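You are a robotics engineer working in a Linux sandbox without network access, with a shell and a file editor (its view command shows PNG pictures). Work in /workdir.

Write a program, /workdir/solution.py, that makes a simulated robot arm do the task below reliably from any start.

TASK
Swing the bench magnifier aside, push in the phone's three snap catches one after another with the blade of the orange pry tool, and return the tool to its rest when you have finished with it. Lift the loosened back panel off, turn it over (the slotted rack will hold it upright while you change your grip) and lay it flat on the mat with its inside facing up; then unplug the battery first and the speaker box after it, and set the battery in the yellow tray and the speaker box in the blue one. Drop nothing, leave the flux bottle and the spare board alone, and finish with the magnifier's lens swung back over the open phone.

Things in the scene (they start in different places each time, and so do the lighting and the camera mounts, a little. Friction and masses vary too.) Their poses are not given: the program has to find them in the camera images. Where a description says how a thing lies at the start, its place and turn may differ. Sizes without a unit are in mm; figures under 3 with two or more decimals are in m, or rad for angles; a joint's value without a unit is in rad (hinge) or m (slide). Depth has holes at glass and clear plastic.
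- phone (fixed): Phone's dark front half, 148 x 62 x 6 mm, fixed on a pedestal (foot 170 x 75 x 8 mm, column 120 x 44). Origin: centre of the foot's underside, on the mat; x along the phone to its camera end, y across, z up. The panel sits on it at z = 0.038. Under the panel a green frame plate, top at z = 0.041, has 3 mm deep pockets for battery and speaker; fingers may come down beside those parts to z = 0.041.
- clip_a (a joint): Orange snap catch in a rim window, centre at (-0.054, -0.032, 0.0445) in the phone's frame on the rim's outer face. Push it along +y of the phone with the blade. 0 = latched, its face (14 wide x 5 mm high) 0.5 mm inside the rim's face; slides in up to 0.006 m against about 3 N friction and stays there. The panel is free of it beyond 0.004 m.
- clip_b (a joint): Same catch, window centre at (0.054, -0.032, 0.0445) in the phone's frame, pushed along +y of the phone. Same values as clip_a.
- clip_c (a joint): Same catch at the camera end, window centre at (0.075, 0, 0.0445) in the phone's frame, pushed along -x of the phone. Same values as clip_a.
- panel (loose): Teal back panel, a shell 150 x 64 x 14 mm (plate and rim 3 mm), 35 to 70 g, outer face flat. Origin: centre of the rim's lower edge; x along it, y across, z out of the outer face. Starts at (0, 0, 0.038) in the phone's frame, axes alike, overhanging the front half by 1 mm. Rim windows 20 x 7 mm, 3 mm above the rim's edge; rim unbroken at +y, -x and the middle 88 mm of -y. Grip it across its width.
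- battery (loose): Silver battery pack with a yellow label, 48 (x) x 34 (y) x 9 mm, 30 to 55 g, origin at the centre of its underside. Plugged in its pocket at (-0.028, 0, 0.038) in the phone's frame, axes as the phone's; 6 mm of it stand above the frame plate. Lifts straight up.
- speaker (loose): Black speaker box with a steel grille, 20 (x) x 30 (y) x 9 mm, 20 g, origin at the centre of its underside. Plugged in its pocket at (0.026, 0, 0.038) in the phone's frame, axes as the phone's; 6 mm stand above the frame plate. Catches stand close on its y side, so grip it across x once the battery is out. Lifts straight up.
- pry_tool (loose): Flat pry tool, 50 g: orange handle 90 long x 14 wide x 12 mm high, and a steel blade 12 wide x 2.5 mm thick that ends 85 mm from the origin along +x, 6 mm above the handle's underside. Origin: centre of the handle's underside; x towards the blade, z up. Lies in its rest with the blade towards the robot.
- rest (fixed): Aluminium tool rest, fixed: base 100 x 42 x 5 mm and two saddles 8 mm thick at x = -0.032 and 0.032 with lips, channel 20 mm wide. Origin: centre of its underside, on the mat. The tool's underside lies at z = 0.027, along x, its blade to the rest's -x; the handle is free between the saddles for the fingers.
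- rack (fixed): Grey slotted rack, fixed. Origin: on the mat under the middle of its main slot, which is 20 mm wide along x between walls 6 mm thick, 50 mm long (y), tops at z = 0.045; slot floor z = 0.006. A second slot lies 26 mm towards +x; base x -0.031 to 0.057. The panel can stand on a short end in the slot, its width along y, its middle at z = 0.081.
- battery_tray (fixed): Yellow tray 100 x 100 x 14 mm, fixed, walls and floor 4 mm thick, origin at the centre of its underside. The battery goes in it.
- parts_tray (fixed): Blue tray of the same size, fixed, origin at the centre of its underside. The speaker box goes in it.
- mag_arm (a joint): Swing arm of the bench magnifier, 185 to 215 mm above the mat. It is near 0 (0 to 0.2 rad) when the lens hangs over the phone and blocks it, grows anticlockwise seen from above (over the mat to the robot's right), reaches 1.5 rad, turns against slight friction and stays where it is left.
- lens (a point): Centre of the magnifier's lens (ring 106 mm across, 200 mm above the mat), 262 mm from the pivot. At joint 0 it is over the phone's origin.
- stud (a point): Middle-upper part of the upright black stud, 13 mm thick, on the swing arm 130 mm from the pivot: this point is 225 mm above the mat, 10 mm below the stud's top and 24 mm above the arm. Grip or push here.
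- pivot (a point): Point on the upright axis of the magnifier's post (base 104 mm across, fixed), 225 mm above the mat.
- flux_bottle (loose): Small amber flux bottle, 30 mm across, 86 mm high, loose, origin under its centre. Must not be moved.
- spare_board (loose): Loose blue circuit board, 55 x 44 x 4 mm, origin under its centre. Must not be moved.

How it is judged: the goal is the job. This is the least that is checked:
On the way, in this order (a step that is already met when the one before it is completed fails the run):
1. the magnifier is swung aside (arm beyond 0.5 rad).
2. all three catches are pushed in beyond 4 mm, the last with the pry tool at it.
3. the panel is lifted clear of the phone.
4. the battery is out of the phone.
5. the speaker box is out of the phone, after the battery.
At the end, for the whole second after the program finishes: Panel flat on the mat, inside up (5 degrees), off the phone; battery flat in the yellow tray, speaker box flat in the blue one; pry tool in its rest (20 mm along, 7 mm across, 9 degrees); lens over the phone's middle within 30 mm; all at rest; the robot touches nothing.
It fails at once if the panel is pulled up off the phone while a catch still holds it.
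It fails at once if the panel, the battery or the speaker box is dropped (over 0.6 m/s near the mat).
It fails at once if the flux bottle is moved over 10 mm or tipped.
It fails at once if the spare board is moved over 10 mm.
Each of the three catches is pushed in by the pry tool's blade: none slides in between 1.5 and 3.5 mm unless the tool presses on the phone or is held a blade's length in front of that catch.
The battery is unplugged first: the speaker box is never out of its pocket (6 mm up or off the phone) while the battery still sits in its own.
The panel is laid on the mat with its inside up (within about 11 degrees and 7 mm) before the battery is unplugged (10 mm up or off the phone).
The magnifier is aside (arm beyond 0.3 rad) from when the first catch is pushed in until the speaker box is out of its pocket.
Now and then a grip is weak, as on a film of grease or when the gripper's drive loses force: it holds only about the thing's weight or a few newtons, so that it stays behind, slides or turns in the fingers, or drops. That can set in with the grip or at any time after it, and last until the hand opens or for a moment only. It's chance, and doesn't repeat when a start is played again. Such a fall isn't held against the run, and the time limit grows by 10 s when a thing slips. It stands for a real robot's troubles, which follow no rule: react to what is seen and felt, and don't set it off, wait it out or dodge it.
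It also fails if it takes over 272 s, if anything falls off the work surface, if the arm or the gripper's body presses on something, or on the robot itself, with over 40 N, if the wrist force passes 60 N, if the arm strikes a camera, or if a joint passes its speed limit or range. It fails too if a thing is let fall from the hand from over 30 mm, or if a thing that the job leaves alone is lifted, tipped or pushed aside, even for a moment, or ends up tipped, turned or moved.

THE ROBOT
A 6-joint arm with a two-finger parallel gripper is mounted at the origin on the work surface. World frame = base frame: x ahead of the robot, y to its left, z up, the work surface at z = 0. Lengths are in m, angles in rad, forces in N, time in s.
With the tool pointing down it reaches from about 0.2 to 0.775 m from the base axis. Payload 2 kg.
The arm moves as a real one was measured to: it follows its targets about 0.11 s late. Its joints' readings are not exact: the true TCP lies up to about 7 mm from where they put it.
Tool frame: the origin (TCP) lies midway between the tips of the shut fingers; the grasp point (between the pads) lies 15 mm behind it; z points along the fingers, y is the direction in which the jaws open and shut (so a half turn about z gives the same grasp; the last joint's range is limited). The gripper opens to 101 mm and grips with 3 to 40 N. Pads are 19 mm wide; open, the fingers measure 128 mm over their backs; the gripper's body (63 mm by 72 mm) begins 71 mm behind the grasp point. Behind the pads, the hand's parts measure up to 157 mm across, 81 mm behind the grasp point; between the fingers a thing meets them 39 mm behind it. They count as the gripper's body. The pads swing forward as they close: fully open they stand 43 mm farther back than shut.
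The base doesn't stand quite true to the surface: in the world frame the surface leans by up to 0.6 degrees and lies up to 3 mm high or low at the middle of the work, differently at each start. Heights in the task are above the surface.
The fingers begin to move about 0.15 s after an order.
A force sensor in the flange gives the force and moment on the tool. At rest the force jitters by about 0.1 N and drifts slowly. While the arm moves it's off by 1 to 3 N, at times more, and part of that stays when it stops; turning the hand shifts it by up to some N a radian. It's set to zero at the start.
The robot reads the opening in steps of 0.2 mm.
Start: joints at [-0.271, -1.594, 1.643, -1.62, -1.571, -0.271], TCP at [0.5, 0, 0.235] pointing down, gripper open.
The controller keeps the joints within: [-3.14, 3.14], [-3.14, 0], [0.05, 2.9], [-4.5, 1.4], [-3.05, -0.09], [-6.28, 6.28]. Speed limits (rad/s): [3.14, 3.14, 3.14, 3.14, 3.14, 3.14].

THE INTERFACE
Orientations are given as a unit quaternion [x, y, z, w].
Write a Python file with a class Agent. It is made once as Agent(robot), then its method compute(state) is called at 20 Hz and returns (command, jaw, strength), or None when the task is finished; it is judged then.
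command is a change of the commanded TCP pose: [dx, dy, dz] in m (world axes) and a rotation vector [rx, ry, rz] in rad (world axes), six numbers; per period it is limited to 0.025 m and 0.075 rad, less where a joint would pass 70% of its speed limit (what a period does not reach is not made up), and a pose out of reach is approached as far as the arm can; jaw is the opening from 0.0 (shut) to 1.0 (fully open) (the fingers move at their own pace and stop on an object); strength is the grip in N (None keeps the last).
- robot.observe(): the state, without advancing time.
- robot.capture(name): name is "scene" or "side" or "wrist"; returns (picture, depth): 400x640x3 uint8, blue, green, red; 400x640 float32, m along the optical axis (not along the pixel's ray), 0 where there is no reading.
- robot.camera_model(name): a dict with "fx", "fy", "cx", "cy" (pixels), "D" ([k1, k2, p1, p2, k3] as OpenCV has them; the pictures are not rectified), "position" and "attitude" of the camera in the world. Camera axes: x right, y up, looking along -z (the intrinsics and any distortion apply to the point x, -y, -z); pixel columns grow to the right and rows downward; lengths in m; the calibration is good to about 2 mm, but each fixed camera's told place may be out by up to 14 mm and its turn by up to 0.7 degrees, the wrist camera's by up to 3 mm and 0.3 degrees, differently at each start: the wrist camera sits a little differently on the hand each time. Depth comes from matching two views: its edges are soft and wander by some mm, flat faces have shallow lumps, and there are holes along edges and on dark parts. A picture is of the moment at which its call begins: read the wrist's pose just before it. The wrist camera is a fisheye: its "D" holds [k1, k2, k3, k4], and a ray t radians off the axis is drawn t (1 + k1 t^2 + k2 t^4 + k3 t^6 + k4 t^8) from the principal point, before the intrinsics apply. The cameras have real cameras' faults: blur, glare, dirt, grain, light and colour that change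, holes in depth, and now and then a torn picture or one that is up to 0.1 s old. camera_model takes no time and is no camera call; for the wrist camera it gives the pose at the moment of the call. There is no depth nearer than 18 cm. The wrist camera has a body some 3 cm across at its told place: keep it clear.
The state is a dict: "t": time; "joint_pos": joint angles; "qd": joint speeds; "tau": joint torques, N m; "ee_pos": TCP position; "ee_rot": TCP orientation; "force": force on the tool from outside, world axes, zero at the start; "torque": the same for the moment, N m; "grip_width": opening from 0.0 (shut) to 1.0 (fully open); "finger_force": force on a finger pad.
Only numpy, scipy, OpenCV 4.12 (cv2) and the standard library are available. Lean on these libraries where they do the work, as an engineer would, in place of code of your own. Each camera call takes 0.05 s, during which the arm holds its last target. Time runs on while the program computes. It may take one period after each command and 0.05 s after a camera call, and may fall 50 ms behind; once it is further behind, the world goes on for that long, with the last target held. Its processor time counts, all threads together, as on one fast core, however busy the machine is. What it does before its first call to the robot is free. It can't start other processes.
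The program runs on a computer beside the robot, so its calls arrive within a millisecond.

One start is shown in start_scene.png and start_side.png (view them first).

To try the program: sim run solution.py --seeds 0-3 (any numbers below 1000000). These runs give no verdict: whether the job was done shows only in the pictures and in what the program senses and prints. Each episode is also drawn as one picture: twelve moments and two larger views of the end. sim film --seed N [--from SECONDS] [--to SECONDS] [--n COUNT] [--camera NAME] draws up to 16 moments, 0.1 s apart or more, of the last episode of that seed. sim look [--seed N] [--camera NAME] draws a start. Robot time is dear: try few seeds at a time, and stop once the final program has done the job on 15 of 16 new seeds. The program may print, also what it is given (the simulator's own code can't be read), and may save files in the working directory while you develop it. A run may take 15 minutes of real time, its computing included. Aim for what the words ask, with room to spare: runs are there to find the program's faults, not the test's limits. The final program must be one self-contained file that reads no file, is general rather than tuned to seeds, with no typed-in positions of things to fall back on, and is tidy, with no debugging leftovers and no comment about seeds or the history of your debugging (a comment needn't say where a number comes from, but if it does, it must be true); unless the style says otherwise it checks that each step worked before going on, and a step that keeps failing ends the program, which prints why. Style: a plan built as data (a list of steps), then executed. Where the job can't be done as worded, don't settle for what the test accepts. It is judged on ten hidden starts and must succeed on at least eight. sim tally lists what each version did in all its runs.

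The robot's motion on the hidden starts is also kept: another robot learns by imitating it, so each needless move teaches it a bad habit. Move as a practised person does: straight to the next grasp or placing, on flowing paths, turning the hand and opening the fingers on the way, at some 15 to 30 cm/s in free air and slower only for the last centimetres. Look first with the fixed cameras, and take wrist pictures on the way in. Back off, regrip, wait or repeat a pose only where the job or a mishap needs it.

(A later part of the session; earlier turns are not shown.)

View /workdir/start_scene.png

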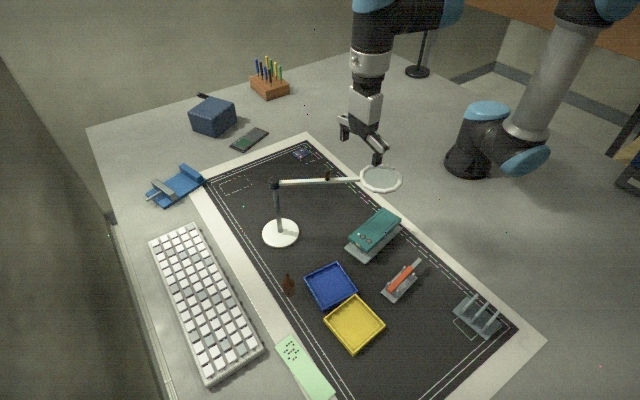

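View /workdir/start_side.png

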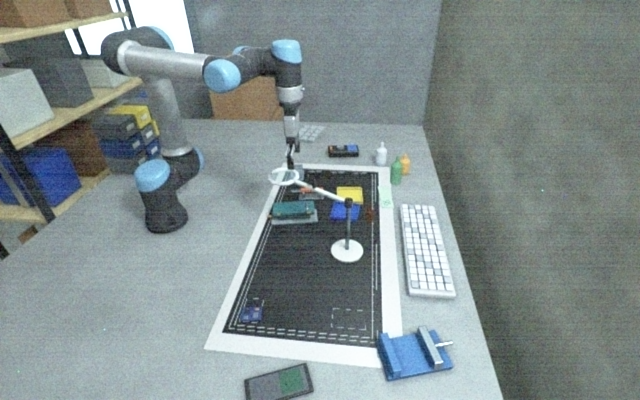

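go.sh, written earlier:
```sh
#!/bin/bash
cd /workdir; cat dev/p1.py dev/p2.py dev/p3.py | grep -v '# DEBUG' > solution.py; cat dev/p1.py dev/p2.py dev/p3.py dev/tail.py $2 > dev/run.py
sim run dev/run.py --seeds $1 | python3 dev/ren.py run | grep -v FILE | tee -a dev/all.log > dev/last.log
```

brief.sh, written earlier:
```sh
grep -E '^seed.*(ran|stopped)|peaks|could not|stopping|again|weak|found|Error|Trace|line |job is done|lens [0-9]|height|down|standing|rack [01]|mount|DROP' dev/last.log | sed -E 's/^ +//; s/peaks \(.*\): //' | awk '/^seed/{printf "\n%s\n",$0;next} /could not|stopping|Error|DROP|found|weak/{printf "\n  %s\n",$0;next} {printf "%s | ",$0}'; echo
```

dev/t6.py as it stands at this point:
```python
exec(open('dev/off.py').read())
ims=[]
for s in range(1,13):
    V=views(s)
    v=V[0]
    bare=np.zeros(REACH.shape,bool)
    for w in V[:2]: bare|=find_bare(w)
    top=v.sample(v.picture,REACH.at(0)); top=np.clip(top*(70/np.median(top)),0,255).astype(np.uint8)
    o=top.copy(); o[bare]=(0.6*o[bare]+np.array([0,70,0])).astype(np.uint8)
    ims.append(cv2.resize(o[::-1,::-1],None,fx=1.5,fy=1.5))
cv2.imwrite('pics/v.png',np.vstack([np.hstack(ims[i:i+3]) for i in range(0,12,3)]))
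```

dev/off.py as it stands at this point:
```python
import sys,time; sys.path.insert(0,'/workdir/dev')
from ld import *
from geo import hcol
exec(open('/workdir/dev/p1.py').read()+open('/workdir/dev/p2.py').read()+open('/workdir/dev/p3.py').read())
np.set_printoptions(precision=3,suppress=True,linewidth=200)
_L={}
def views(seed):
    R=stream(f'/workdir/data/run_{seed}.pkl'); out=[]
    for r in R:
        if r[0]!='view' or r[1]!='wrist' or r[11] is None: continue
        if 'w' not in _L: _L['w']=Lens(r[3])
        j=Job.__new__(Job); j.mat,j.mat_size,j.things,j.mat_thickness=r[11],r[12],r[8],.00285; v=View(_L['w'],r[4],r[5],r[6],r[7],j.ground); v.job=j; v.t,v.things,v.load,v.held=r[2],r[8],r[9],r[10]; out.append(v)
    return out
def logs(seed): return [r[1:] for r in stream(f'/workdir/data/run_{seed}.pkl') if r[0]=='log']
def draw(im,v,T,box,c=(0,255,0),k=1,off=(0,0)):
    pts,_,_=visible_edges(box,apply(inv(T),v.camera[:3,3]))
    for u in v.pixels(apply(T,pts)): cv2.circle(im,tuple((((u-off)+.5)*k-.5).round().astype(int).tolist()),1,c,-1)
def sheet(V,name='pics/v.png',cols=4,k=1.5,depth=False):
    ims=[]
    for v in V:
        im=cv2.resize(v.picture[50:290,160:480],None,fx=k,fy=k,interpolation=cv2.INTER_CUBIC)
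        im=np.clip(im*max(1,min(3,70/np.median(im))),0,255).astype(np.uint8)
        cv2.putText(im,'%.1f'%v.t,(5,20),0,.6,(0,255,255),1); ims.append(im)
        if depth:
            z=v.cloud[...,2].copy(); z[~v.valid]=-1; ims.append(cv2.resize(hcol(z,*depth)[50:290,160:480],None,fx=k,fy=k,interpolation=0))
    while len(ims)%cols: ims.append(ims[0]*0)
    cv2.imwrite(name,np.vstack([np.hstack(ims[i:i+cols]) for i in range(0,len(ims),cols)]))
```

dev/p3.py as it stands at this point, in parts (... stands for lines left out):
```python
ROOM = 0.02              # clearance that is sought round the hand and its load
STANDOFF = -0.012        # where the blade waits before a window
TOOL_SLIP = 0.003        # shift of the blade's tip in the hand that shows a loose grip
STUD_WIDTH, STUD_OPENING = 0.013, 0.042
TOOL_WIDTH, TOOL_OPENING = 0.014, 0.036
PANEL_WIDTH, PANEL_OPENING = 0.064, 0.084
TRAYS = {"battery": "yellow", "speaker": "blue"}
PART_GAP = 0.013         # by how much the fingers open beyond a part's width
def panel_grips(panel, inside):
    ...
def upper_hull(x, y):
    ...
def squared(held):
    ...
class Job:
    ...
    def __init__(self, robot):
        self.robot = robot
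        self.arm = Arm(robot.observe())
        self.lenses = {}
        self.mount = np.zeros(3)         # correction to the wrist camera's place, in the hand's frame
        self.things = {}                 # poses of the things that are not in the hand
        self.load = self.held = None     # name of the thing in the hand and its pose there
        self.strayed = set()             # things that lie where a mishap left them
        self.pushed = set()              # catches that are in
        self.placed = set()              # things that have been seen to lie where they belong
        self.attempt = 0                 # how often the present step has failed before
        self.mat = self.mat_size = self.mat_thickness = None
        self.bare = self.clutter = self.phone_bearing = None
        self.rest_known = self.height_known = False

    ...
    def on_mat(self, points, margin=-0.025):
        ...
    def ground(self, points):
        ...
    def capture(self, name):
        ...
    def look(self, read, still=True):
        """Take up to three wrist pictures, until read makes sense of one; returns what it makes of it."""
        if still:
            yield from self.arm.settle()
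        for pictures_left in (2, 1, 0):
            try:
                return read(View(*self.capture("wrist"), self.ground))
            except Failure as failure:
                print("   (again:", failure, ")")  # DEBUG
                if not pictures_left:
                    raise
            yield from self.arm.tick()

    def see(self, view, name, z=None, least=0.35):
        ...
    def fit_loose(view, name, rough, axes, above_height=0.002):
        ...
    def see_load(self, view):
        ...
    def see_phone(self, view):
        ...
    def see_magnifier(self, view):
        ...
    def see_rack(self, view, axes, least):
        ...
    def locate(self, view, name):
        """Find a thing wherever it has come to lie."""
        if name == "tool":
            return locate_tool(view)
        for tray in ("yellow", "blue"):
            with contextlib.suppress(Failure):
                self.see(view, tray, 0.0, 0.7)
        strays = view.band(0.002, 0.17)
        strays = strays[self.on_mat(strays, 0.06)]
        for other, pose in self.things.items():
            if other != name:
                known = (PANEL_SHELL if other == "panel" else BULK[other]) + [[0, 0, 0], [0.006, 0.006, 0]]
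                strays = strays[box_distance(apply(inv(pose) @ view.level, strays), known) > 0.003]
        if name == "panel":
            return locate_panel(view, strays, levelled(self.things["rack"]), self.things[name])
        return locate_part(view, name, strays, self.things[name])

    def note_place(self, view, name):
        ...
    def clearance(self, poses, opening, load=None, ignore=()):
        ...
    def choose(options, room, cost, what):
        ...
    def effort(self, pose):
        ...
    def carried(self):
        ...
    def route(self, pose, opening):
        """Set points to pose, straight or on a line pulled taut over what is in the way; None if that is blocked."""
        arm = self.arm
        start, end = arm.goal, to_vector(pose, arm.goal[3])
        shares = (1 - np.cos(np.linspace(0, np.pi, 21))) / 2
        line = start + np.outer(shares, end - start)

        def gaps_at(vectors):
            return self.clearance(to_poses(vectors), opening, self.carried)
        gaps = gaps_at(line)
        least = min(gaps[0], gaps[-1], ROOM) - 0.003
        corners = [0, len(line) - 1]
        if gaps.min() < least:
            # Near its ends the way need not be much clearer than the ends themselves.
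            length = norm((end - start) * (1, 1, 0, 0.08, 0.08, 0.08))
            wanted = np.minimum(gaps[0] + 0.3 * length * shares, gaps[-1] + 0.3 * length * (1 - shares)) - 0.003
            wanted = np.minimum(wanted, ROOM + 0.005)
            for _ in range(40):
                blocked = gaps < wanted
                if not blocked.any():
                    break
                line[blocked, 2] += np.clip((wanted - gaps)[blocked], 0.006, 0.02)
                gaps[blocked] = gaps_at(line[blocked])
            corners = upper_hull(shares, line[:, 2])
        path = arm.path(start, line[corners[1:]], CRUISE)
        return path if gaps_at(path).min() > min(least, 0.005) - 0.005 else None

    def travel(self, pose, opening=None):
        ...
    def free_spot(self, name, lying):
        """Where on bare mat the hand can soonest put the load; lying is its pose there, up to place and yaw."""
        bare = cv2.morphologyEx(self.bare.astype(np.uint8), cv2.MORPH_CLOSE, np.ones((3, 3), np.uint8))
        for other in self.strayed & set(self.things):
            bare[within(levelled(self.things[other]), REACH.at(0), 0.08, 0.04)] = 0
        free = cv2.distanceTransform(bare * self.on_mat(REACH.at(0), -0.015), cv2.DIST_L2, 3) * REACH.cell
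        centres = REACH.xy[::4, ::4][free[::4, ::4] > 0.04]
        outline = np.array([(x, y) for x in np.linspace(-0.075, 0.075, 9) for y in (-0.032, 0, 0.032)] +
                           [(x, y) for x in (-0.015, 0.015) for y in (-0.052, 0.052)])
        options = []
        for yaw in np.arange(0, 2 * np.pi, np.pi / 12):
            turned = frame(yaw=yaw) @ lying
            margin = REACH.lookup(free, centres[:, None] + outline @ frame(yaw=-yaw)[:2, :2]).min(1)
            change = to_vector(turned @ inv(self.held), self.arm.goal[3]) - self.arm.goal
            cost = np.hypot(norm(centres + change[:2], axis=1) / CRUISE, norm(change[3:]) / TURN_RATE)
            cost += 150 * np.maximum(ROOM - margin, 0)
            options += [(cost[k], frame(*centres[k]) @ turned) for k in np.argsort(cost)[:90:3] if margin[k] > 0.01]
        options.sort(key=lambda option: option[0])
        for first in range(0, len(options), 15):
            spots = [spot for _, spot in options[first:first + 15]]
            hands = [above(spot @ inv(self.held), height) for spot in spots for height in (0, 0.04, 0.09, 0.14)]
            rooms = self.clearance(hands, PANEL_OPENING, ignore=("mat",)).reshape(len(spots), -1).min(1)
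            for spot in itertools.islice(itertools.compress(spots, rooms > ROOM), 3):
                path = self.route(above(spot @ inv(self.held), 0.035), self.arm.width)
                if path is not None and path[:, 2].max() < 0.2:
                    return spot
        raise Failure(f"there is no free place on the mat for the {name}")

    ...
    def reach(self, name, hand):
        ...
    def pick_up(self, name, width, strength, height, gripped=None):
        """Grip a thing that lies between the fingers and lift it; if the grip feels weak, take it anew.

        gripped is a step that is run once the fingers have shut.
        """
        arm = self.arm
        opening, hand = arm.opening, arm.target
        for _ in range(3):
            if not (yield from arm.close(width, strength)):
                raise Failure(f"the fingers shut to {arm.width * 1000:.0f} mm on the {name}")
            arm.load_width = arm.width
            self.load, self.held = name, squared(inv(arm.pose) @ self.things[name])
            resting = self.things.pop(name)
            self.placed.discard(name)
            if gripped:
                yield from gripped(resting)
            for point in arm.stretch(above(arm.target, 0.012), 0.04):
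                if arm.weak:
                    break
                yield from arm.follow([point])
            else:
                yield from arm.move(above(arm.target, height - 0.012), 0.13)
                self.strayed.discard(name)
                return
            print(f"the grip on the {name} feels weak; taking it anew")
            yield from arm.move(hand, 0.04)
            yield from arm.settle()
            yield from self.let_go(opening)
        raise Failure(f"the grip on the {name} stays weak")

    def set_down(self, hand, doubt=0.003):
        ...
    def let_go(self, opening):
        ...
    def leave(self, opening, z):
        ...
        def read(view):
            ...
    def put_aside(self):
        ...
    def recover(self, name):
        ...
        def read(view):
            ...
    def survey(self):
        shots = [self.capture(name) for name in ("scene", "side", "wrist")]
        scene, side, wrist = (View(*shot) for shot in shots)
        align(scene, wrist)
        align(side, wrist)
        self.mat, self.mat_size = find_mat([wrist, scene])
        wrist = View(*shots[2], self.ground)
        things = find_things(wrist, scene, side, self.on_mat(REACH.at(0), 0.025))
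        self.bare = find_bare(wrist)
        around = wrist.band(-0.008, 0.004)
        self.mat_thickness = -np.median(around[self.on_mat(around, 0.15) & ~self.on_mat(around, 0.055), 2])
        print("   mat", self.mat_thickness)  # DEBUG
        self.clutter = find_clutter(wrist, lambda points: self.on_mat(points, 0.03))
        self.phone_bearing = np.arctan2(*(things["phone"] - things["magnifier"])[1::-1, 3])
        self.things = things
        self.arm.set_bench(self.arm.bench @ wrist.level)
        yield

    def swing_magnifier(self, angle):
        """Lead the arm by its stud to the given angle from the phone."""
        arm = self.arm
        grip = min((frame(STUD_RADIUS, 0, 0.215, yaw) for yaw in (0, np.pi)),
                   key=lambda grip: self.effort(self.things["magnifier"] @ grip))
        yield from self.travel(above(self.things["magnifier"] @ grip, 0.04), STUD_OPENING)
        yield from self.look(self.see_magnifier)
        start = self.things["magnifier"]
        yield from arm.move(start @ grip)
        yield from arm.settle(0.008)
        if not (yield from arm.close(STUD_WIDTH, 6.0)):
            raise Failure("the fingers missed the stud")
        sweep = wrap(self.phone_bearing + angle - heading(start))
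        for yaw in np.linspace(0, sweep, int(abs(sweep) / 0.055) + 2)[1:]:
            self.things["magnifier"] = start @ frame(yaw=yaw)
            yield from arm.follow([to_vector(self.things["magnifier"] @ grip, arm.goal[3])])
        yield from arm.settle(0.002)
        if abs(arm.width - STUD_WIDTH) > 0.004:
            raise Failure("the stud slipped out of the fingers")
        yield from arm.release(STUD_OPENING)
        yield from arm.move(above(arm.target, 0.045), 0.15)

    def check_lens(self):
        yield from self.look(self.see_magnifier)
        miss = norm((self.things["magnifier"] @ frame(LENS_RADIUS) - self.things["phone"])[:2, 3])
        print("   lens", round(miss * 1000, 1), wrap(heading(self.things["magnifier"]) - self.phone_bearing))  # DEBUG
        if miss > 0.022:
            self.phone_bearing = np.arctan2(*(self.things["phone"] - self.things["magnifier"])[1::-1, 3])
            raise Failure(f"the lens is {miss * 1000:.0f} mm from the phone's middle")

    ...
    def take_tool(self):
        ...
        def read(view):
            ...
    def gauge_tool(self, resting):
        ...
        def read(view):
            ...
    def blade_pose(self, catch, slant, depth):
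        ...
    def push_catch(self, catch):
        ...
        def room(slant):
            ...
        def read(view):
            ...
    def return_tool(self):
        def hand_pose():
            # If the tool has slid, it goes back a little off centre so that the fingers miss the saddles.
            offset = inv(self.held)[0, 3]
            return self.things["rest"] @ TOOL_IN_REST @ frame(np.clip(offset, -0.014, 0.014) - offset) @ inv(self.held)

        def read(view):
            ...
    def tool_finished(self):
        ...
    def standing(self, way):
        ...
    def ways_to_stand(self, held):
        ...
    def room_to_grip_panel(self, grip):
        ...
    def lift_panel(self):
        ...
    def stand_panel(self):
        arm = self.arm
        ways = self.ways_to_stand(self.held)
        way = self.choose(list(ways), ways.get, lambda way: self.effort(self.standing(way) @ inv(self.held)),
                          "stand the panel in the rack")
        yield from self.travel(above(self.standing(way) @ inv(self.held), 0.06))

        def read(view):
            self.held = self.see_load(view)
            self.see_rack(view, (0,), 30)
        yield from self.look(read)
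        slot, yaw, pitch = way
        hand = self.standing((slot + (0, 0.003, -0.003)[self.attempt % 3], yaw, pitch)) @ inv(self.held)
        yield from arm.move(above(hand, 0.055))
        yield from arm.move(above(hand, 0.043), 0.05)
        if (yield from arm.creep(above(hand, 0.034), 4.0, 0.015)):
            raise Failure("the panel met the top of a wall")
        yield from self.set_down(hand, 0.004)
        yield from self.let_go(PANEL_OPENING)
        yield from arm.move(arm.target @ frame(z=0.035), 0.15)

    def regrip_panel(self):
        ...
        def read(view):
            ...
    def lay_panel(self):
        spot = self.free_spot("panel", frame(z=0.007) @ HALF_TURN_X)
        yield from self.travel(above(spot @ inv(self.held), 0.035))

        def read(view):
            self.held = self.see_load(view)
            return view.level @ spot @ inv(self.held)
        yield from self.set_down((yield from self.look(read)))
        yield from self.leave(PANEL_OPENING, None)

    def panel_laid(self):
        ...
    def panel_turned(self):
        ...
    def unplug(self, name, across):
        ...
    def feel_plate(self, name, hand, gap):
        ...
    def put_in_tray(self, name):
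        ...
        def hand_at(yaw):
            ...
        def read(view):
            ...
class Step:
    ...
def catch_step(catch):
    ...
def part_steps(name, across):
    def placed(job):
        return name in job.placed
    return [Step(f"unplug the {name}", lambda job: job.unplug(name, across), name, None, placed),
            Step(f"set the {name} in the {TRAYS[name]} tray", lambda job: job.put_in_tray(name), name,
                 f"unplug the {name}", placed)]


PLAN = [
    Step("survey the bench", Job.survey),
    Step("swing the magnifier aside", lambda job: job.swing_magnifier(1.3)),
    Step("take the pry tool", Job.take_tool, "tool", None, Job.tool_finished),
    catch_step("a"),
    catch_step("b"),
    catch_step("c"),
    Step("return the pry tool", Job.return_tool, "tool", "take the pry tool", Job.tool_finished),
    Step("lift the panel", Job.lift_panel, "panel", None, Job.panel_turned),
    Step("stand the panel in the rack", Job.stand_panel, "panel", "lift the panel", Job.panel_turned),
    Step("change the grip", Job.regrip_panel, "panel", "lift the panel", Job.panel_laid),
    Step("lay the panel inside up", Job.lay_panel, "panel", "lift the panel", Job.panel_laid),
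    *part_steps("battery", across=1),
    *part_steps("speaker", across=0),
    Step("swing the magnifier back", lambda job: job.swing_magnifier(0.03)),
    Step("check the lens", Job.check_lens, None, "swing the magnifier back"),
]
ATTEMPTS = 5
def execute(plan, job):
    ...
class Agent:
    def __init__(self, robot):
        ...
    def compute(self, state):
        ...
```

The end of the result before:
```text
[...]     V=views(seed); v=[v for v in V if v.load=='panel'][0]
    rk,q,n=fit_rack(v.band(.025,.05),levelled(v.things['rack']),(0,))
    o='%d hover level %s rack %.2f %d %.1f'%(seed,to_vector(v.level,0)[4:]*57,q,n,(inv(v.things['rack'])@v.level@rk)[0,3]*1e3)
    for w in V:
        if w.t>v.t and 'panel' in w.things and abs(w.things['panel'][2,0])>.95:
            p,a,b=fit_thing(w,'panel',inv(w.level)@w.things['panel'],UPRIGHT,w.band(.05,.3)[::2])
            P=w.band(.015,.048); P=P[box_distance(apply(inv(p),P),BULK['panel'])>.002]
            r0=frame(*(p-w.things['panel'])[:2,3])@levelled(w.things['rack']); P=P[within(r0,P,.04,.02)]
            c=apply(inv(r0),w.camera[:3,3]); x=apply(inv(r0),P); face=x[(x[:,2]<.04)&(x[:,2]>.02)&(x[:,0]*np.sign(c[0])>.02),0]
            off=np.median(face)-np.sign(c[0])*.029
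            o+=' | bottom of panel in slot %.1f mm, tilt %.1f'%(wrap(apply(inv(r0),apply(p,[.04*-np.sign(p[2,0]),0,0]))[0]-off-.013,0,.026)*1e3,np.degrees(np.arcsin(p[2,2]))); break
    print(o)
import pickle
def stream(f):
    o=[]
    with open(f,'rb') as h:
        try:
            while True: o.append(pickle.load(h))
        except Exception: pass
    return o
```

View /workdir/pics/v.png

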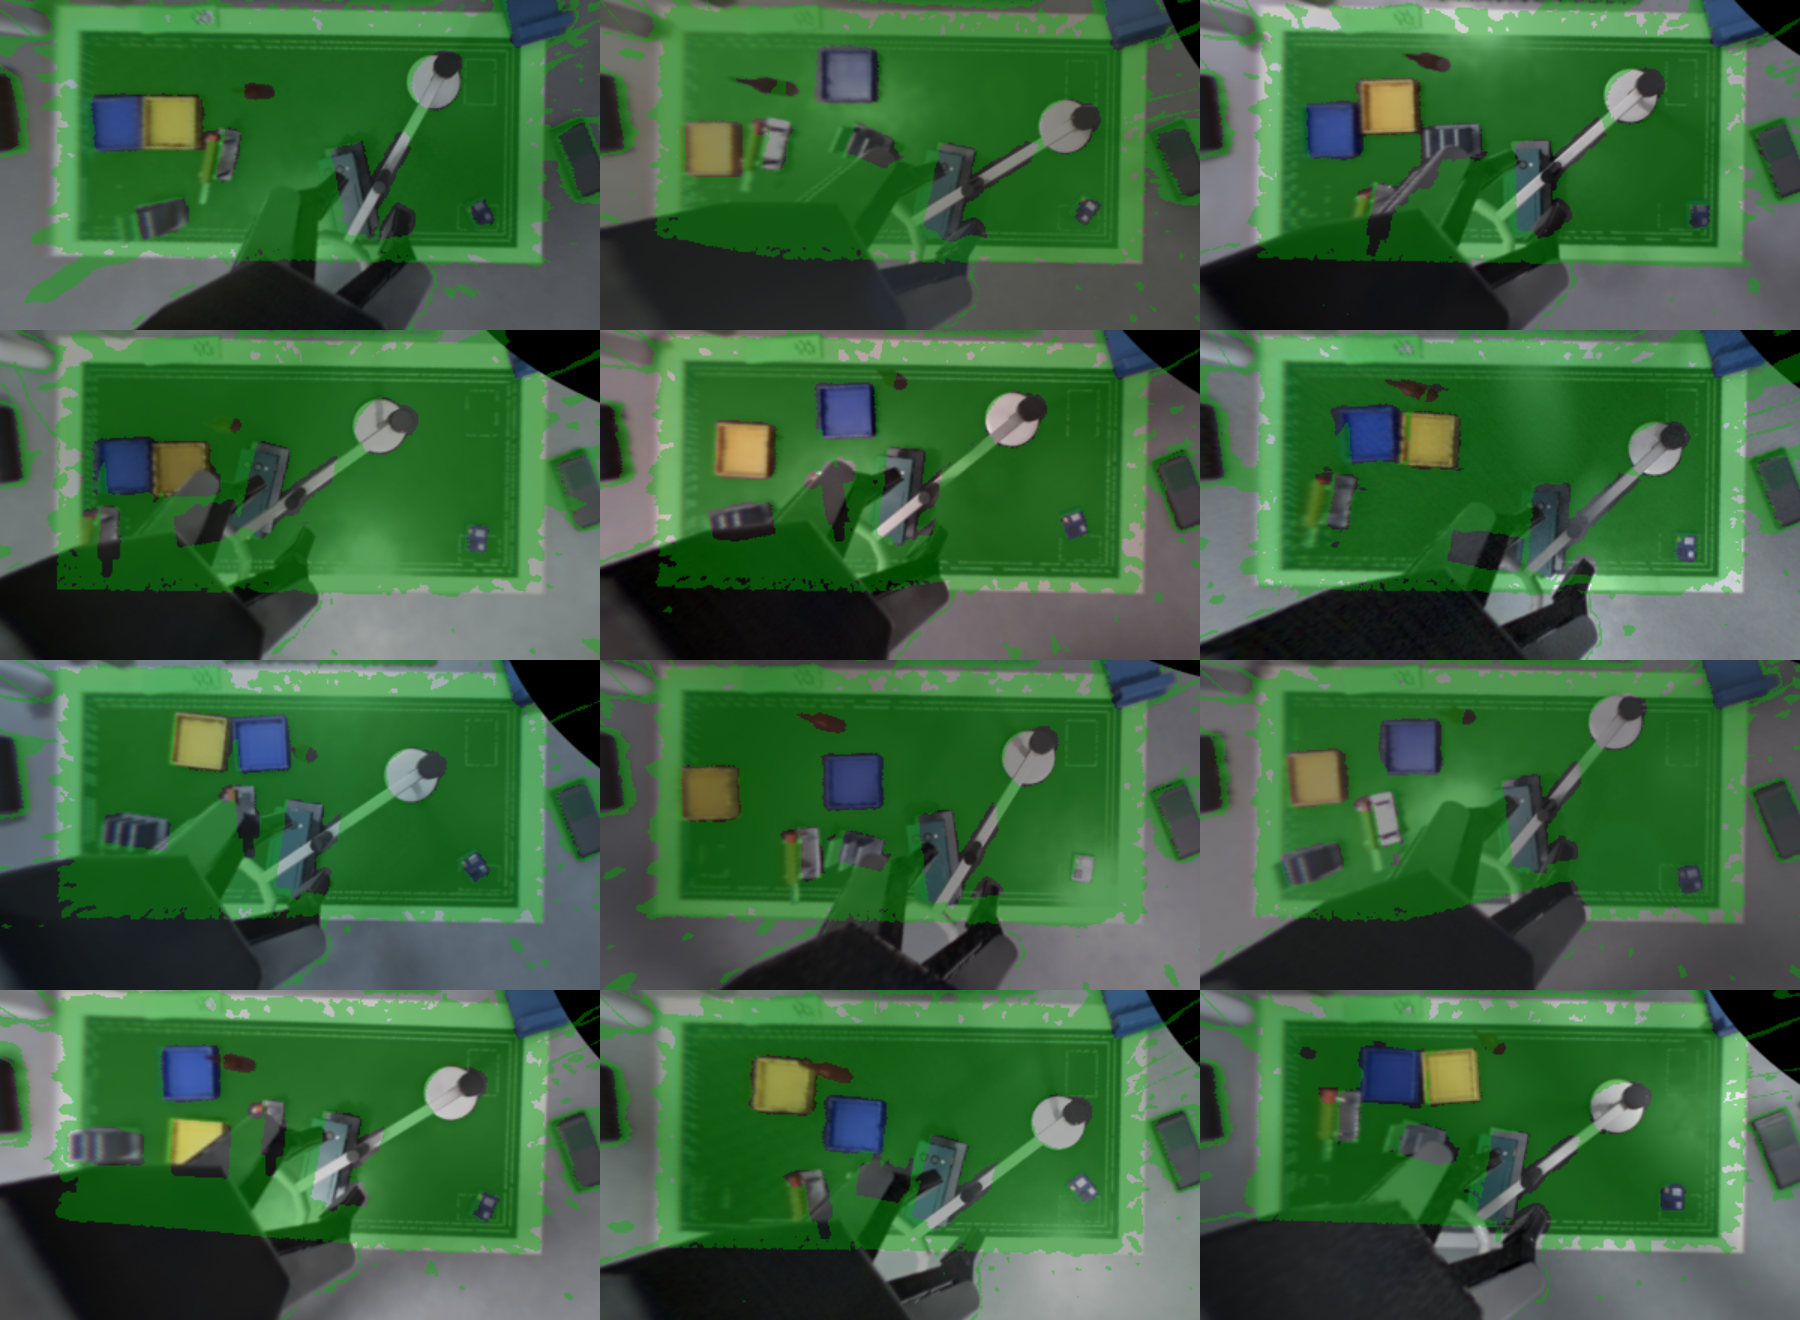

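```bash
cd /workdir; export OMP_NUM_THREADS=1 OPENBLAS_NUM_THREADS=1
cat > dev/t7.py <<'E'
exec(open('dev/off.py').read())
R=[r for r in stream('data/run_11.pkl') if r[0]=='view' and r[1]=='wrist']
print([round(r[2],1) for r in R])
ims=[np.clip(r[4]*2.0,0,255).astype(np.uint8) for r in R[1:5]]
cv2.imwrite('pics/v.png',cv2.resize(np.vstack([np.hstack(ims[:2]),np.hstack(ims[2:4])]),None,fx=1.5,fy=1.5))
E
python3 dev/t7.py; grep -A60 'seed 11' dev/last.log | head -70
```

View /workdir/pics/v.png

```text
[0.0, 1.9, 7.8, 9.2, 11.8, 13.6, 14.8, 16.5, 18.6, 20.2, 22.4, 23.7, 25.0, 26.3, 33.0, 33.8, 36.5, 37.9, 39.3, 40.9, 44.7, 49.5, 53.2, 54.6, 56.5, 61.0, 62.5, 64.5, 67.3, 68.8, 71.4, 75.0]
seed 11: ran (76.33 s, 0.53 s of it while the program computed)
  peaks (forces smoothed over 0.04 s; joint_speed as a share of its limit): {'wrist_N': 16.21, 'joint_speed': 0.5}
  printed:
    0.0 s: survey the bench
       mat 0.0028519887
    0.7 s: swing the magnifier aside
       travel 0.255 [ 0.51 -0.21  0.26 -0.94  0.    0.  ]
    5.0 s: take the pry tool
       travel 0.255 [0.45 0.17 0.07 3.28 0.   0.  ]
       see tool 0.98
       moved tool [1.6 2.1 0.  3.5 0.  0. ]
       mount -0.1
    9.7 s: push catch a
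       choose reach catch a 11 0.055
       travel 0.083 [ 0.39 -0.2   0.03  1.35  0.    0.  ]
       see panel 0.96
       moved panel [ 7.   0.4  0.  -1.2  0.   0. ]
       loose tool 0.98 0.99
       in hand [-0.3 -0.   0.5  0.   0.2  0. ]
       tip [-13.4   6.6   1.2] 0.4
       see panel 0.98
       moved panel [-0.3 -0.   0.   0.1  0.   0. ]
       loose tool 1.0 0.97
       in hand [-0.2  0.   0.7  0.  -0.2  0. ]
       tip [ 6.9 -0.3  1.1] 1.1
    14.0 s: push catch b
       choose reach catch b 11 0.044
       travel 0.034 [ 0.5  -0.22  0.03  1.32 -0.01 -0.  ]
       see panel 0.93
       moved panel [0.1 1.6 0.  0.1 0.  0. ]
       loose tool 0.98 0.99
       in hand [-0.3  0.   0.6  0.  -0.3  0. ]
       tip [-14.    1.6   1.2] 1.1
       see panel 0.89
       moved panel [-0.6 -0.7  0.  -0.   0.   0. ]
       loose tool 0.97 0.98
       in hand [-0.8 -0.   0.1  0.   0.6 -0. ]
       tip [ 6.4 -0.7 -0.9] 1.2
    16.9 s: push catch c
       choose reach catch c 11 0.055
       travel 0.081 [ 0.65 -0.12  0.04  2.9   0.01 -0.01]
       see panel 0.74
       moved panel [-0.7  2.8  0.  -0.2  0.   0. ]
       loose tool 0.95 1.0
       in hand [ 0.3  0.   0.5  0.   0.2 -0. ]
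       tip [-11.7   2.3   1.3] 0.4
       see panel 0.77
       moved panel [ 0.  -0.3  0.   0.1  0.   0. ]
       loose tool 0.93 0.99
       in hand [ 0.3  0.   0.6  0.  -0.1 -0. ]
       tip [ 6.7 -0.1  1. ] 0.8
    20.6 s: return the pry tool
       travel 0.08 [ 0.45  0.16  0.06  3.35  0.   -0.01]
       loose tool 0.88 0.99
       in hand [ 0.  -0.1  0.5  0.   0.3  0. ]
       rack 0.98 1000 [ 1.2 -3.5 -0.4  1.7 -0.3  0. ]
       down True 6.3
    23.1 s: could not return the pry tool: the pry tool met the rest too high
    23.3 s: return the pry tool
       travel 0.057 [ 0.45  0.16  0.06  3.35  0.   -0.01]
       loose tool 0.88 0.99
--
seed 11 drawn, picture: /workdir/pics/film_47_11.png
seed 12 drawn, picture: /workdir/pics/film_47_12.png
4 run
```

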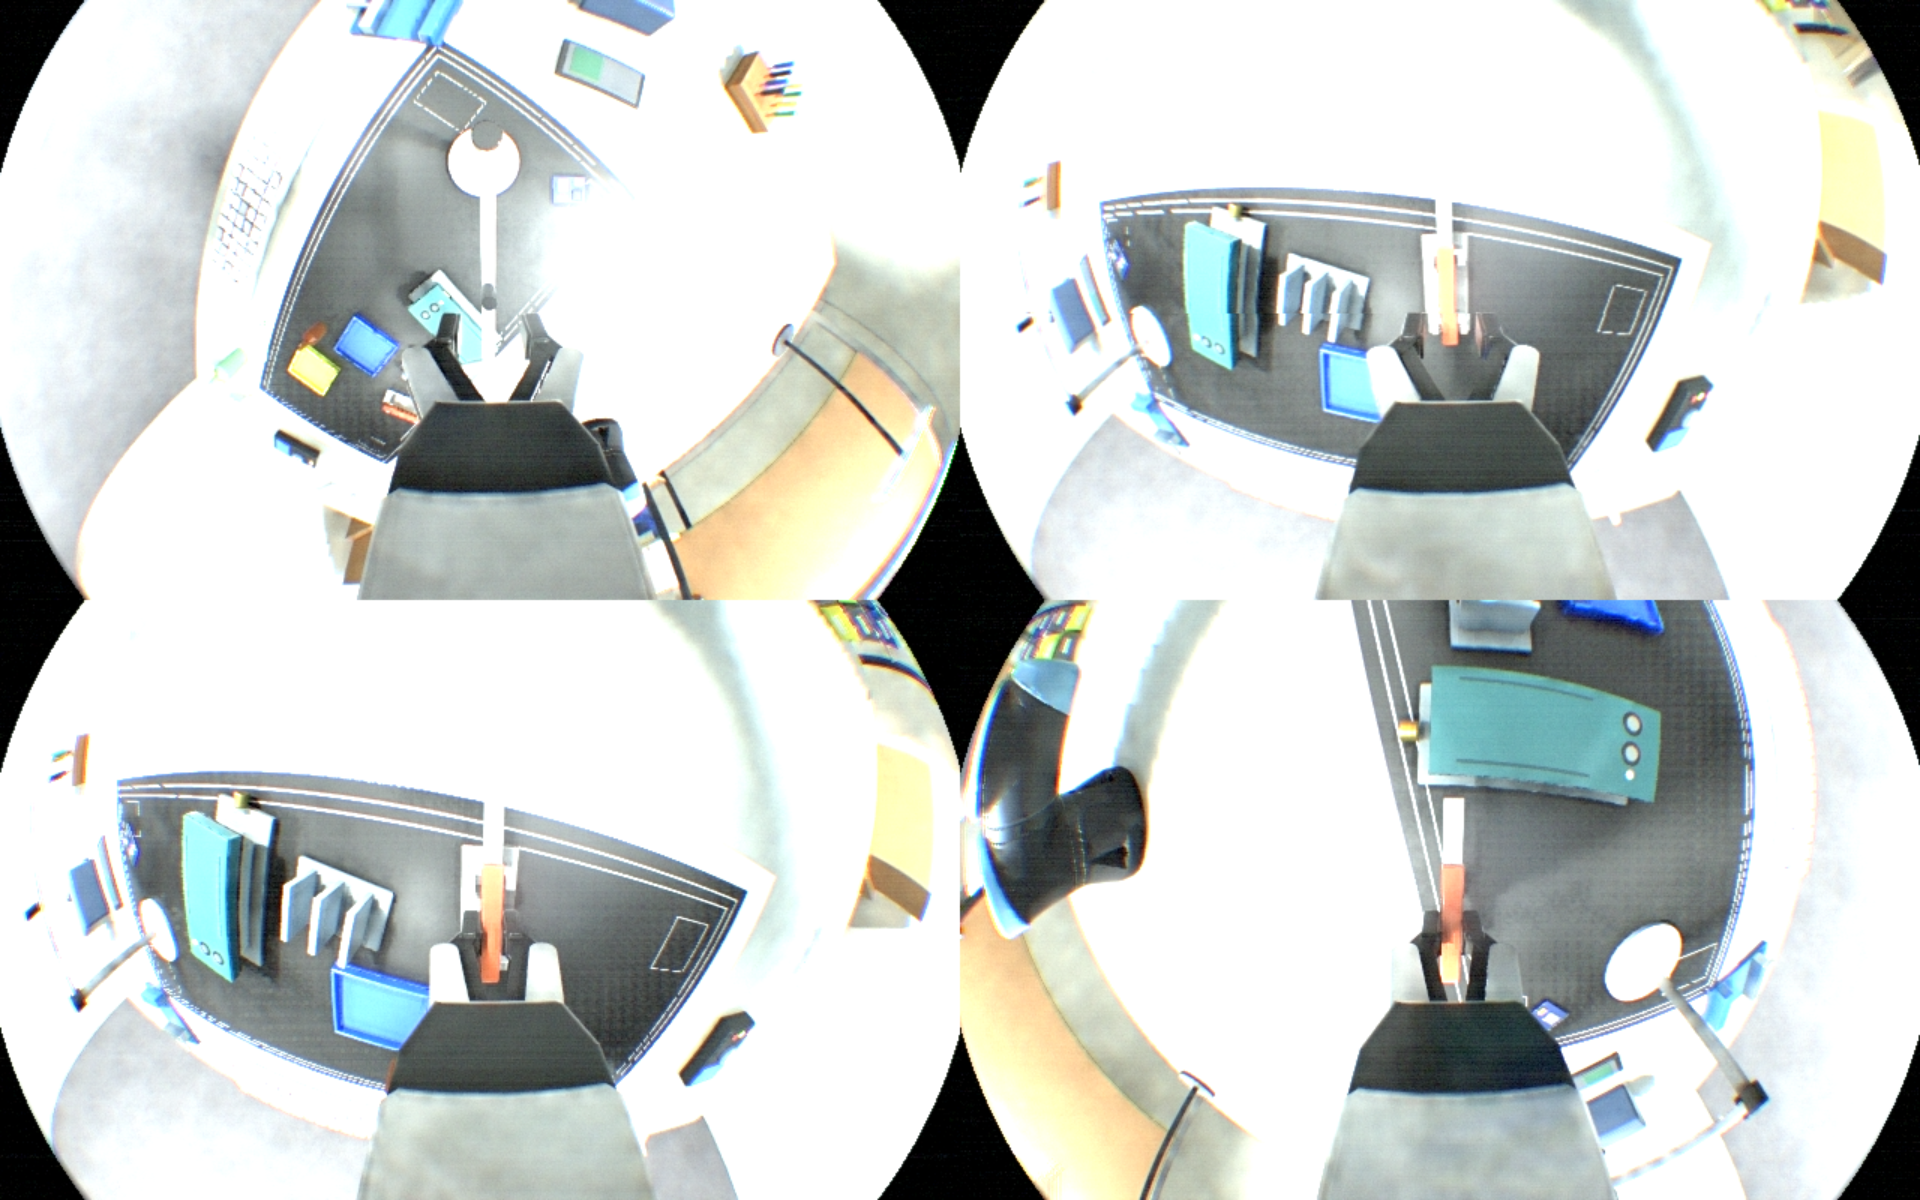

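```bash
cd /workdir; export OMP_NUM_THREADS=1 OPENBLAS_NUM_THREADS=1
cat > dev/t7.py <<'E'
exec(open('dev/off.py').read())
def rim(p,rows):
    g=p[rows,:,1].astype(np.float32)
    d=np.diff(np.log(g+8),axis=1)
    l=d[:,:110].argmax(1); r=530+d[:,530:].argmin(1)
    return np.median(l+r)/2, np.mean(np.abs((l+r)/2-np.median(l+r)/2)<.6)
for s in range(1,13):
  R=[r for r in stream(f'data/run_{s}.pkl') if r[0]=='view' and r[1]=='wrist']
  print(s,round(R[0][3]['cx'],1),' '.join('%.1f/%.1f'%(rim(r[4],slice(0,40))[0]-319,rim(r[4],slice(360,400))[0]-319) for r in R))
R=[r for r in stream('data/run_11.pkl') if r[0]=='view' and r[1]=='wrist']
cv2.imwrite('pics/v.png',np.vstack([cv2.resize(R[2][4][170:250,:320],None,fx=6,fy=6,interpolation=0),cv2.resize(np.hstack([R[k][4][260:340,240:400] for k in (2,3)]),None,fx=6,fy=6,interpolation=0)]))
E
python3 dev/t7.py
```

View /workdir/pics/v.png

```text
1 319.8 1.0/1.0 1.0/1.0 1.0/1.0 1.0/1.0 1.0/2.0 1.0/1.5 1.0/1.0 1.0/1.0 0.5/0.5 0.8/0.5 1.0/1.0 1.0/0.5 0.5/1.0 1.0/0.0 1.0/1.0 1.0/0.5 0.8/0.5 1.0/0.5 1.0/1.0 1.0/1.0 1.0/3.2
2 319.8 1.0/1.0 1.0/1.0 1.0/1.0 1.0/1.0 1.0/1.0 1.0/1.0 1.0/1.0 1.0/1.0 0.5/0.5 0.5/0.5 1.0/1.0 1.0/1.0 1.0/1.0 1.0/1.0 1.0/1.0 1.0/1.0 1.0/1.0 1.0/1.0 1.0/1.0 0.5/1.0 1.0/1.0 1.0/1.0 0.5/1.0 0.5/1.0 0.5/1.0 0.5/1.0 0.5/1.0 0.5/1.0 1.0/1.0
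3 319.8 1.0/1.0 1.0/1.0 1.0/1.0 1.0/1.0 1.0/1.0 1.0/1.0 1.0/1.0 1.0/1.0 1.0/1.0 1.0/1.0 1.0/1.0 1.0/1.0 1.0/1.0 1.0/1.0 1.0/1.0 1.0/1.0 1.0/1.0 1.0/1.0 1.0/1.0 1.0/1.0 1.0/1.0 1.0/0.5 1.0/0.5 1.0/1.0 1.0/1.0
4 319.8 1.0/1.0 1.0/1.0 1.0/1.0 1.0/1.0 1.0/1.0 1.0/1.0 1.0/1.0 1.0/1.0 1.0/0.8 1.0/1.0 1.0/1.0 1.0/1.0 1.0/1.0 1.0/1.0 1.0/1.0 0.5/1.0 0.5/1.0 0.5/1.0 0.5/1.0 0.5/1.0 0.5/0.5 0.5/0.5 0.5/0.5 0.5/1.0 1.0/1.0 1.0/1.0 1.0/1.5
5 319.8 1.0/1.0 1.0/1.0 1.0/1.0 1.0/1.0 1.0/1.0 1.0/1.0 1.0/1.0 1.0/1.0 1.0/1.0 1.0/1.0 1.0/1.0 1.0/1.0 1.0/1.0 1.0/1.0 1.0/1.0 1.0/1.0 1.0/1.0 1.0/1.0 1.0/1.0 1.0/1.0 1.0/1.0 1.0/0.5 1.0/0.5 1.0/0.8 1.0/1.0 1.0/1.0 1.0/1.5
6 319.8 -14.2/14.0 0.5/1.0 0.8/14.5 1.0/15.5 1.0/12.2 1.0/15.0 1.0/14.8 1.5/14.8 0.8/15.8 0.5/17.0 1.0/13.5 0.5/11.0 0.5/13.5 0.5/0.2 0.8/3.2 0.5/8.5 0.5/7.8 0.8/17.8 1.0/17.0 1.0/15.0 1.0/1.0 0.5/1.5 0.5/5.2 1.0/12.5 1.0/1.0
7 319.8 1.0/1.0 1.0/1.0 0.8/0.5 0.5/0.5 1.0/1.0 1.0/1.0 1.0/1.0 1.0/1.0 1.0/1.0 1.0/1.0 0.5/0.5 0.5/0.5 1.0/1.0 0.5/1.0 0.5/1.0 1.0/1.0 1.0/1.0 1.0/1.0 1.0/0.5 1.0/0.5 0.5/0.5 0.5/1.0 0.5/1.0 1.0/1.0 1.0/1.0
8 319.8 1.0/1.0 1.0/1.0 1.0/1.0 1.0/1.0 1.0/1.0 0.8/1.0 1.0/1.0 1.0/1.0 0.5/1.0 0.5/1.0 1.0/1.0 1.0/1.0 0.5/1.0 0.8/1.0 0.8/0.5 0.5/1.0 0.5/1.0 0.5/1.0 1.0/1.0 1.0/1.0 1.0/1.0 1.0/1.0 1.0/1.0 1.0/1.0 0.5/1.0 1.0/1.0
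9 319.8 1.0/1.0 1.0/1.0 1.0/1.0 0.8/1.0 1.0/1.0 1.0/1.0 1.0/1.0 1.0/1.0 1.0/1.0 1.0/1.0 1.0/1.0 1.0/1.0 0.8/1.0 1.0/1.0 1.0/0.8 0.8/1.0 1.0/1.0 1.0/1.0 1.0/1.0 1.0/1.0 1.0/1.0 1.0/1.0 1.0/1.0 1.0/1.0 1.0/0.8 1.0/1.0 0.8/1.0 0.5/1.0 1.0/1.0 1.0/1.0 0.5/1.0 1.0/1.0
10 319.8 1.0/1.0 0.5/1.0 1.0/1.0 1.0/1.0 1.0/1.0 1.0/1.0 1.0/1.0 1.0/1.0 1.0/1.0 1.0/1.0 1.0/1.0 1.0/1.0 1.0/1.0 1.0/1.0 1.0/1.0 1.0/1.0 1.0/1.0 1.0/1.0 1.0/1.0 1.0/1.0 1.0/1.0 1.0/1.0 1.0/1.0 1.0/1.0 0.5/1.0
11 319.8 0.8/0.5 1.0/1.0 0.5/1.0 0.5/1.0 1.0/0.5 1.0/0.5 1.0/1.0 1.0/1.0 1.0/0.5 1.0/0.5 0.5/1.0 0.5/1.0 0.5/1.0 0.5/1.0 1.0/1.0 1.0/1.0 1.0/1.0 0.5/1.0 0.5/1.0 1.0/1.0 1.0/1.0 0.5/0.8 1.0/0.5 0.8/0.5 1.0/1.0 1.0/1.0 1.0/1.0 1.0/1.0 0.5/1.0 0.5/1.0 0.5/1.0 1.0/1.0
12 319.8 1.0/1.0 0.5/1.0 1.0/1.0 1.0/1.0 1.0/1.0 1.0/1.0 1.0/1.0 1.0/1.0 1.0/1.0 1.0/1.0 1.0/1.0 1.0/1.0 1.0/1.0 1.0/1.0 1.0/1.0 1.0/1.0 1.0/0.5 1.0/1.0 1.0/1.0 1.0/1.0 1.0/1.0 1.0/1.0 1.0/4.0 1.0/1.0 0.5/1.0
```

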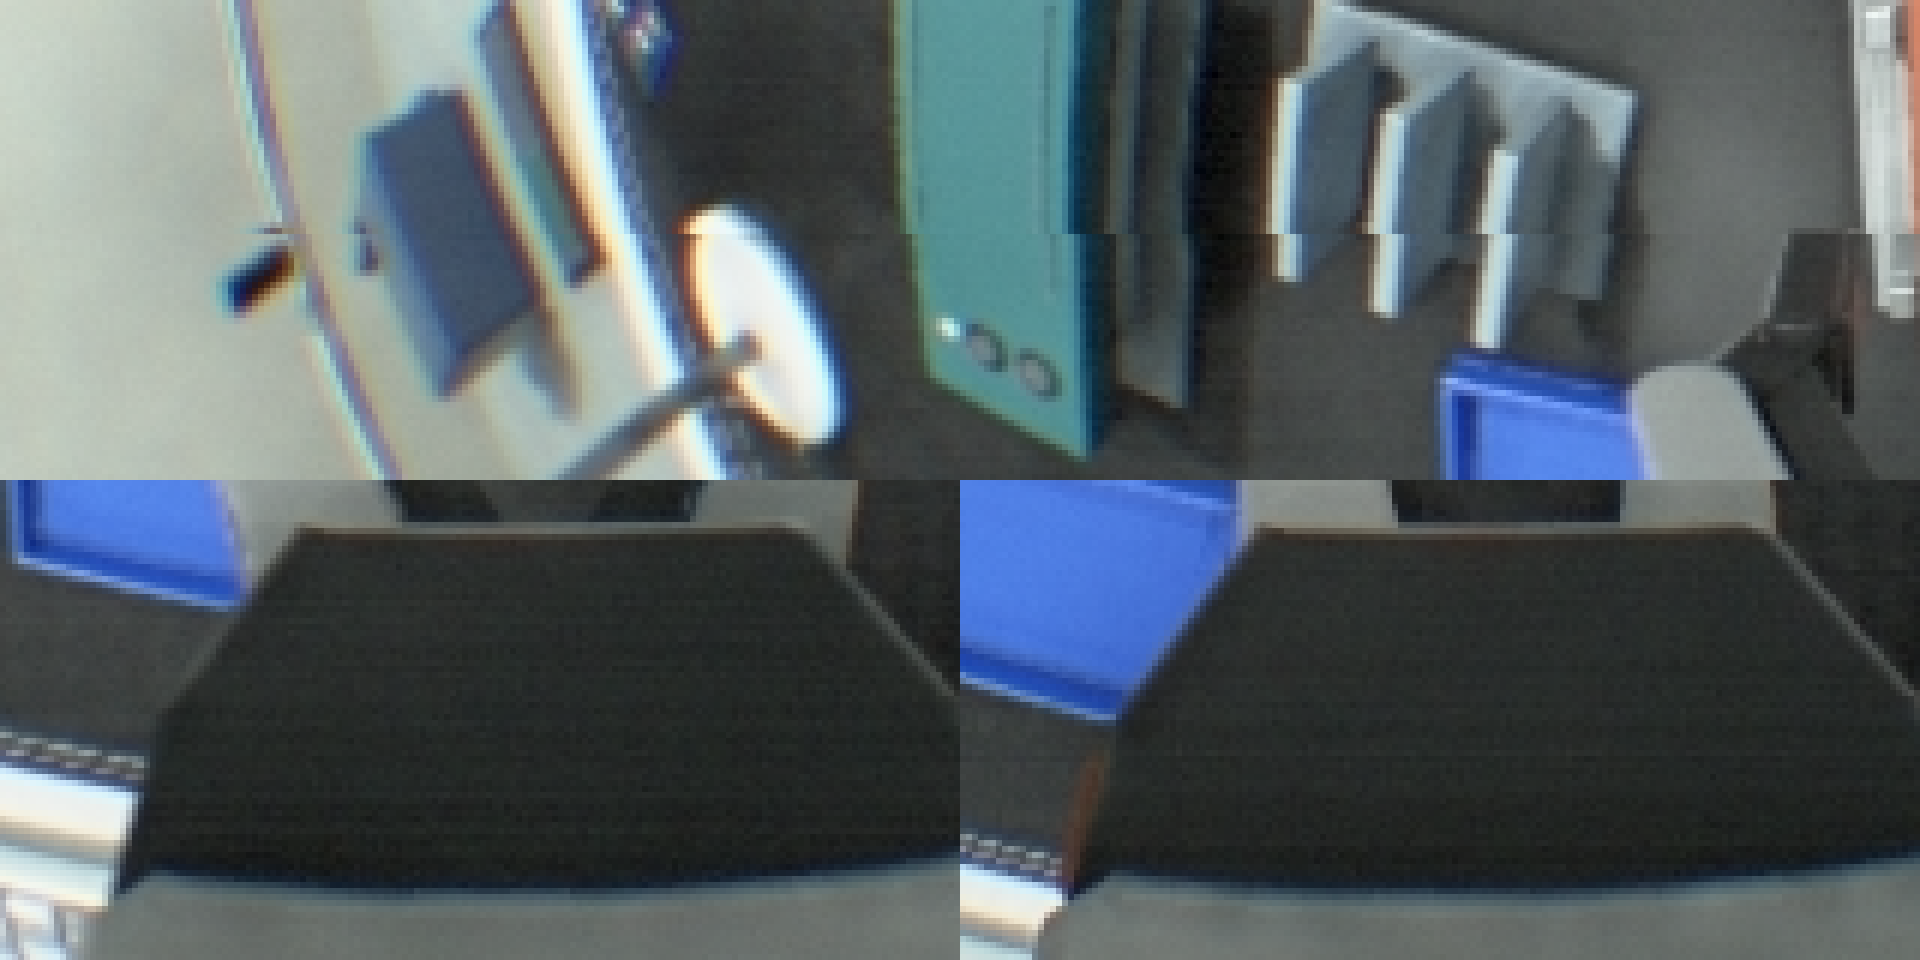

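```bash
cd /workdir; python3 - <<'E'
import re
p=open('dev/p3.py').read()
def rep(a,b,n=1):
    global p
    assert p.count(a)==n,(a,p.count(a))
    p=p.replace(a,b)
rep('''        if still:
            yield from self.arm.settle()
''','''        if still:
            # A picture, or a part of it, may be up to two periods old.
            yield from self.arm.settle(0.002)
            yield from self.arm.follow([self.arm.goal] * 2)
''')
rep('''        for other in self.strayed & set(self.things):
            bare[within(levelled(self.things[other]), REACH.at(0), 0.08, 0.04)] = 0
''','''        for other, pose in self.things.items():
            for centre, size in BULK[other]:
                if centre[2] - size[2] / 2 < 0.1:
                    bare[within(levelled(pose) @ frame(*centre), REACH.at(0), *size[:2] / 2 + REACH.cell)] = 0
''')
rep('''        yield from self.set_down((yield from self.look(read)))
        yield from self.leave(PANEL_OPENING, None)
''','''        if (yield from self.set_down((yield from self.look(read)))) > 0.004:
            self.bare &= ~within(spot, REACH.at(0), 0.04, 0.02)
            raise Failure("the panel met something above the mat")
        yield from self.leave(PANEL_OPENING, None)
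''')
rep('''        yield from self.set_down(hand, 0.004)
''','''        if (yield from self.set_down(hand, 0.004)) > 0.006:
            yield from arm.move(above(hand, 0.045))
            raise Failure("the panel stuck in the slot")
''')
rep('''            offset = inv(self.held)[0, 3]
            return self.things["rest"] @ TOOL_IN_REST @ frame(np.clip(offset, -0.014, 0.014) - offset) @ inv(self.held)
''','''            offset = inv(self.held)[0, 3]
            shift = frame(np.clip(offset, -0.014, 0.014) - offset, (0, 0.003, -0.003)[self.attempt % 3])
            return self.things["rest"] @ TOOL_IN_REST @ shift @ inv(self.held)
''')
rep('''        self.phone_bearing = np.arctan2(*(things["phone"] - things["magnifier"])[1::-1, 3])
''','')
rep('self.bare = self.clutter = self.phone_bearing = None','self.bare = self.clutter = None')
rep('sweep = wrap(self.phone_bearing + angle - heading(start))','sweep = wrap(np.arctan2(*(self.things["phone"] - start)[1::-1, 3]) + angle - heading(start))')
rep(''', wrap(heading(self.things["magnifier"]) - self.phone_bearing))  # DEBUG''',''')  # DEBUG''')
rep('''            self.phone_bearing = np.arctan2(*(self.things["phone"] - self.things["magnifier"])[1::-1, 3])
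''','')
rep('job.swing_magnifier(0.03)','job.swing_magnifier(0.02)')
rep('''        arm = self.arm
        if self.load and arm.load_width is not None:
''','''        arm = self.arm
        if name in self.placed and not self.attempt:
            return
        if self.load and arm.load_width is not None:
''')
open('dev/p3.py','w').write(p)
E
bash dev/go.sh 9,12,13,14; bash dev/brief.sh
```

```text

seed 9: ran (63.43 s, 0.53 s of it while the program computed)
{'wrist_N': 18.56, 'joint_speed': 0.5} | mount -0.9 | rack 0.94 1366 [ 1.8  3.2 -0.3  1.1  0.   0.4] | down True -0.1 | choose stand the panel in the rack 1 0.055 | rack 0.87 238 [ 0.1  0.   0.7  0.  -0.2  0.3] | down True 0.1 | standing [-0.  -2.1  0.6 -0.  -0.2 -0.4] | down True 0.4 | height -0.9 | down True 0.0 | down True -0.0 | lens 8.8 | the job is done | 
seed 12: ran (64.28 s, 0.92 s of it while the program computed)
{'wrist_N': 14.15, 'joint_speed': 0.51} | mount 1.3 | rack 0.97 1330 [-3.8  5.3 -0.1 -0.4  0.5 -0.2] | down True -0.0 | choose stand the panel in the rack 0 0.055 | rack 0.81 174 [ 1.   0.   0.8 -0.  -0.1 -0.7] | down True 0.0 | standing [ 0.  -1.7 -0.8  0.  -0.   0.6] | down True 0.3 | height -2.0 | down True 0.1 | down True -0.0 | lens 4.3 | the job is done | 
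seed 13: ran (63.54 s, 0.84 s of it while the program computed)
{'wrist_N': 15.46, 'joint_speed': 0.56} | mount -1.2 | rack 0.97 1431 [ 1.   2.   0.4  0.4 -0.2  0.4] | down True -0.1 | choose stand the panel in the rack 1 0.055 | rack 0.84 220 [-0.1  0.   0.8 -0.  -0.2  0.3] | down True -1.1 | standing [ 0.  -0.8 -1.3  0.  -0.4 -0.4] | down True 0.4 | height -1.8 | down True 0.3 | down True 0.1 | lens 5.5 | the job is done | 
seed 14: ran (65.83 s, 0.53 s of it while the program computed)
{'wrist_N': 15.68, 'joint_speed': 0.48} | mount 0.2 | rack 0.88 974 [-3.2  0.1  1.  -1.5  0.5  0. ] | down True -0.1 | 
  the grip on the panel feels weak; taking it anew
choose stand the panel in the rack 0 0.055 | rack 0.85 220 [ 0.7  0.  -1.4 -0.  -0.  -0.7] | down True -0.2 | standing [ 0.  -1.7  2.5 -0.  -0.7  0.4] | down True 0.5 | height -0.3 | down True -1.3 | down True -0.0 | lens 4.1 | the job is done |
```

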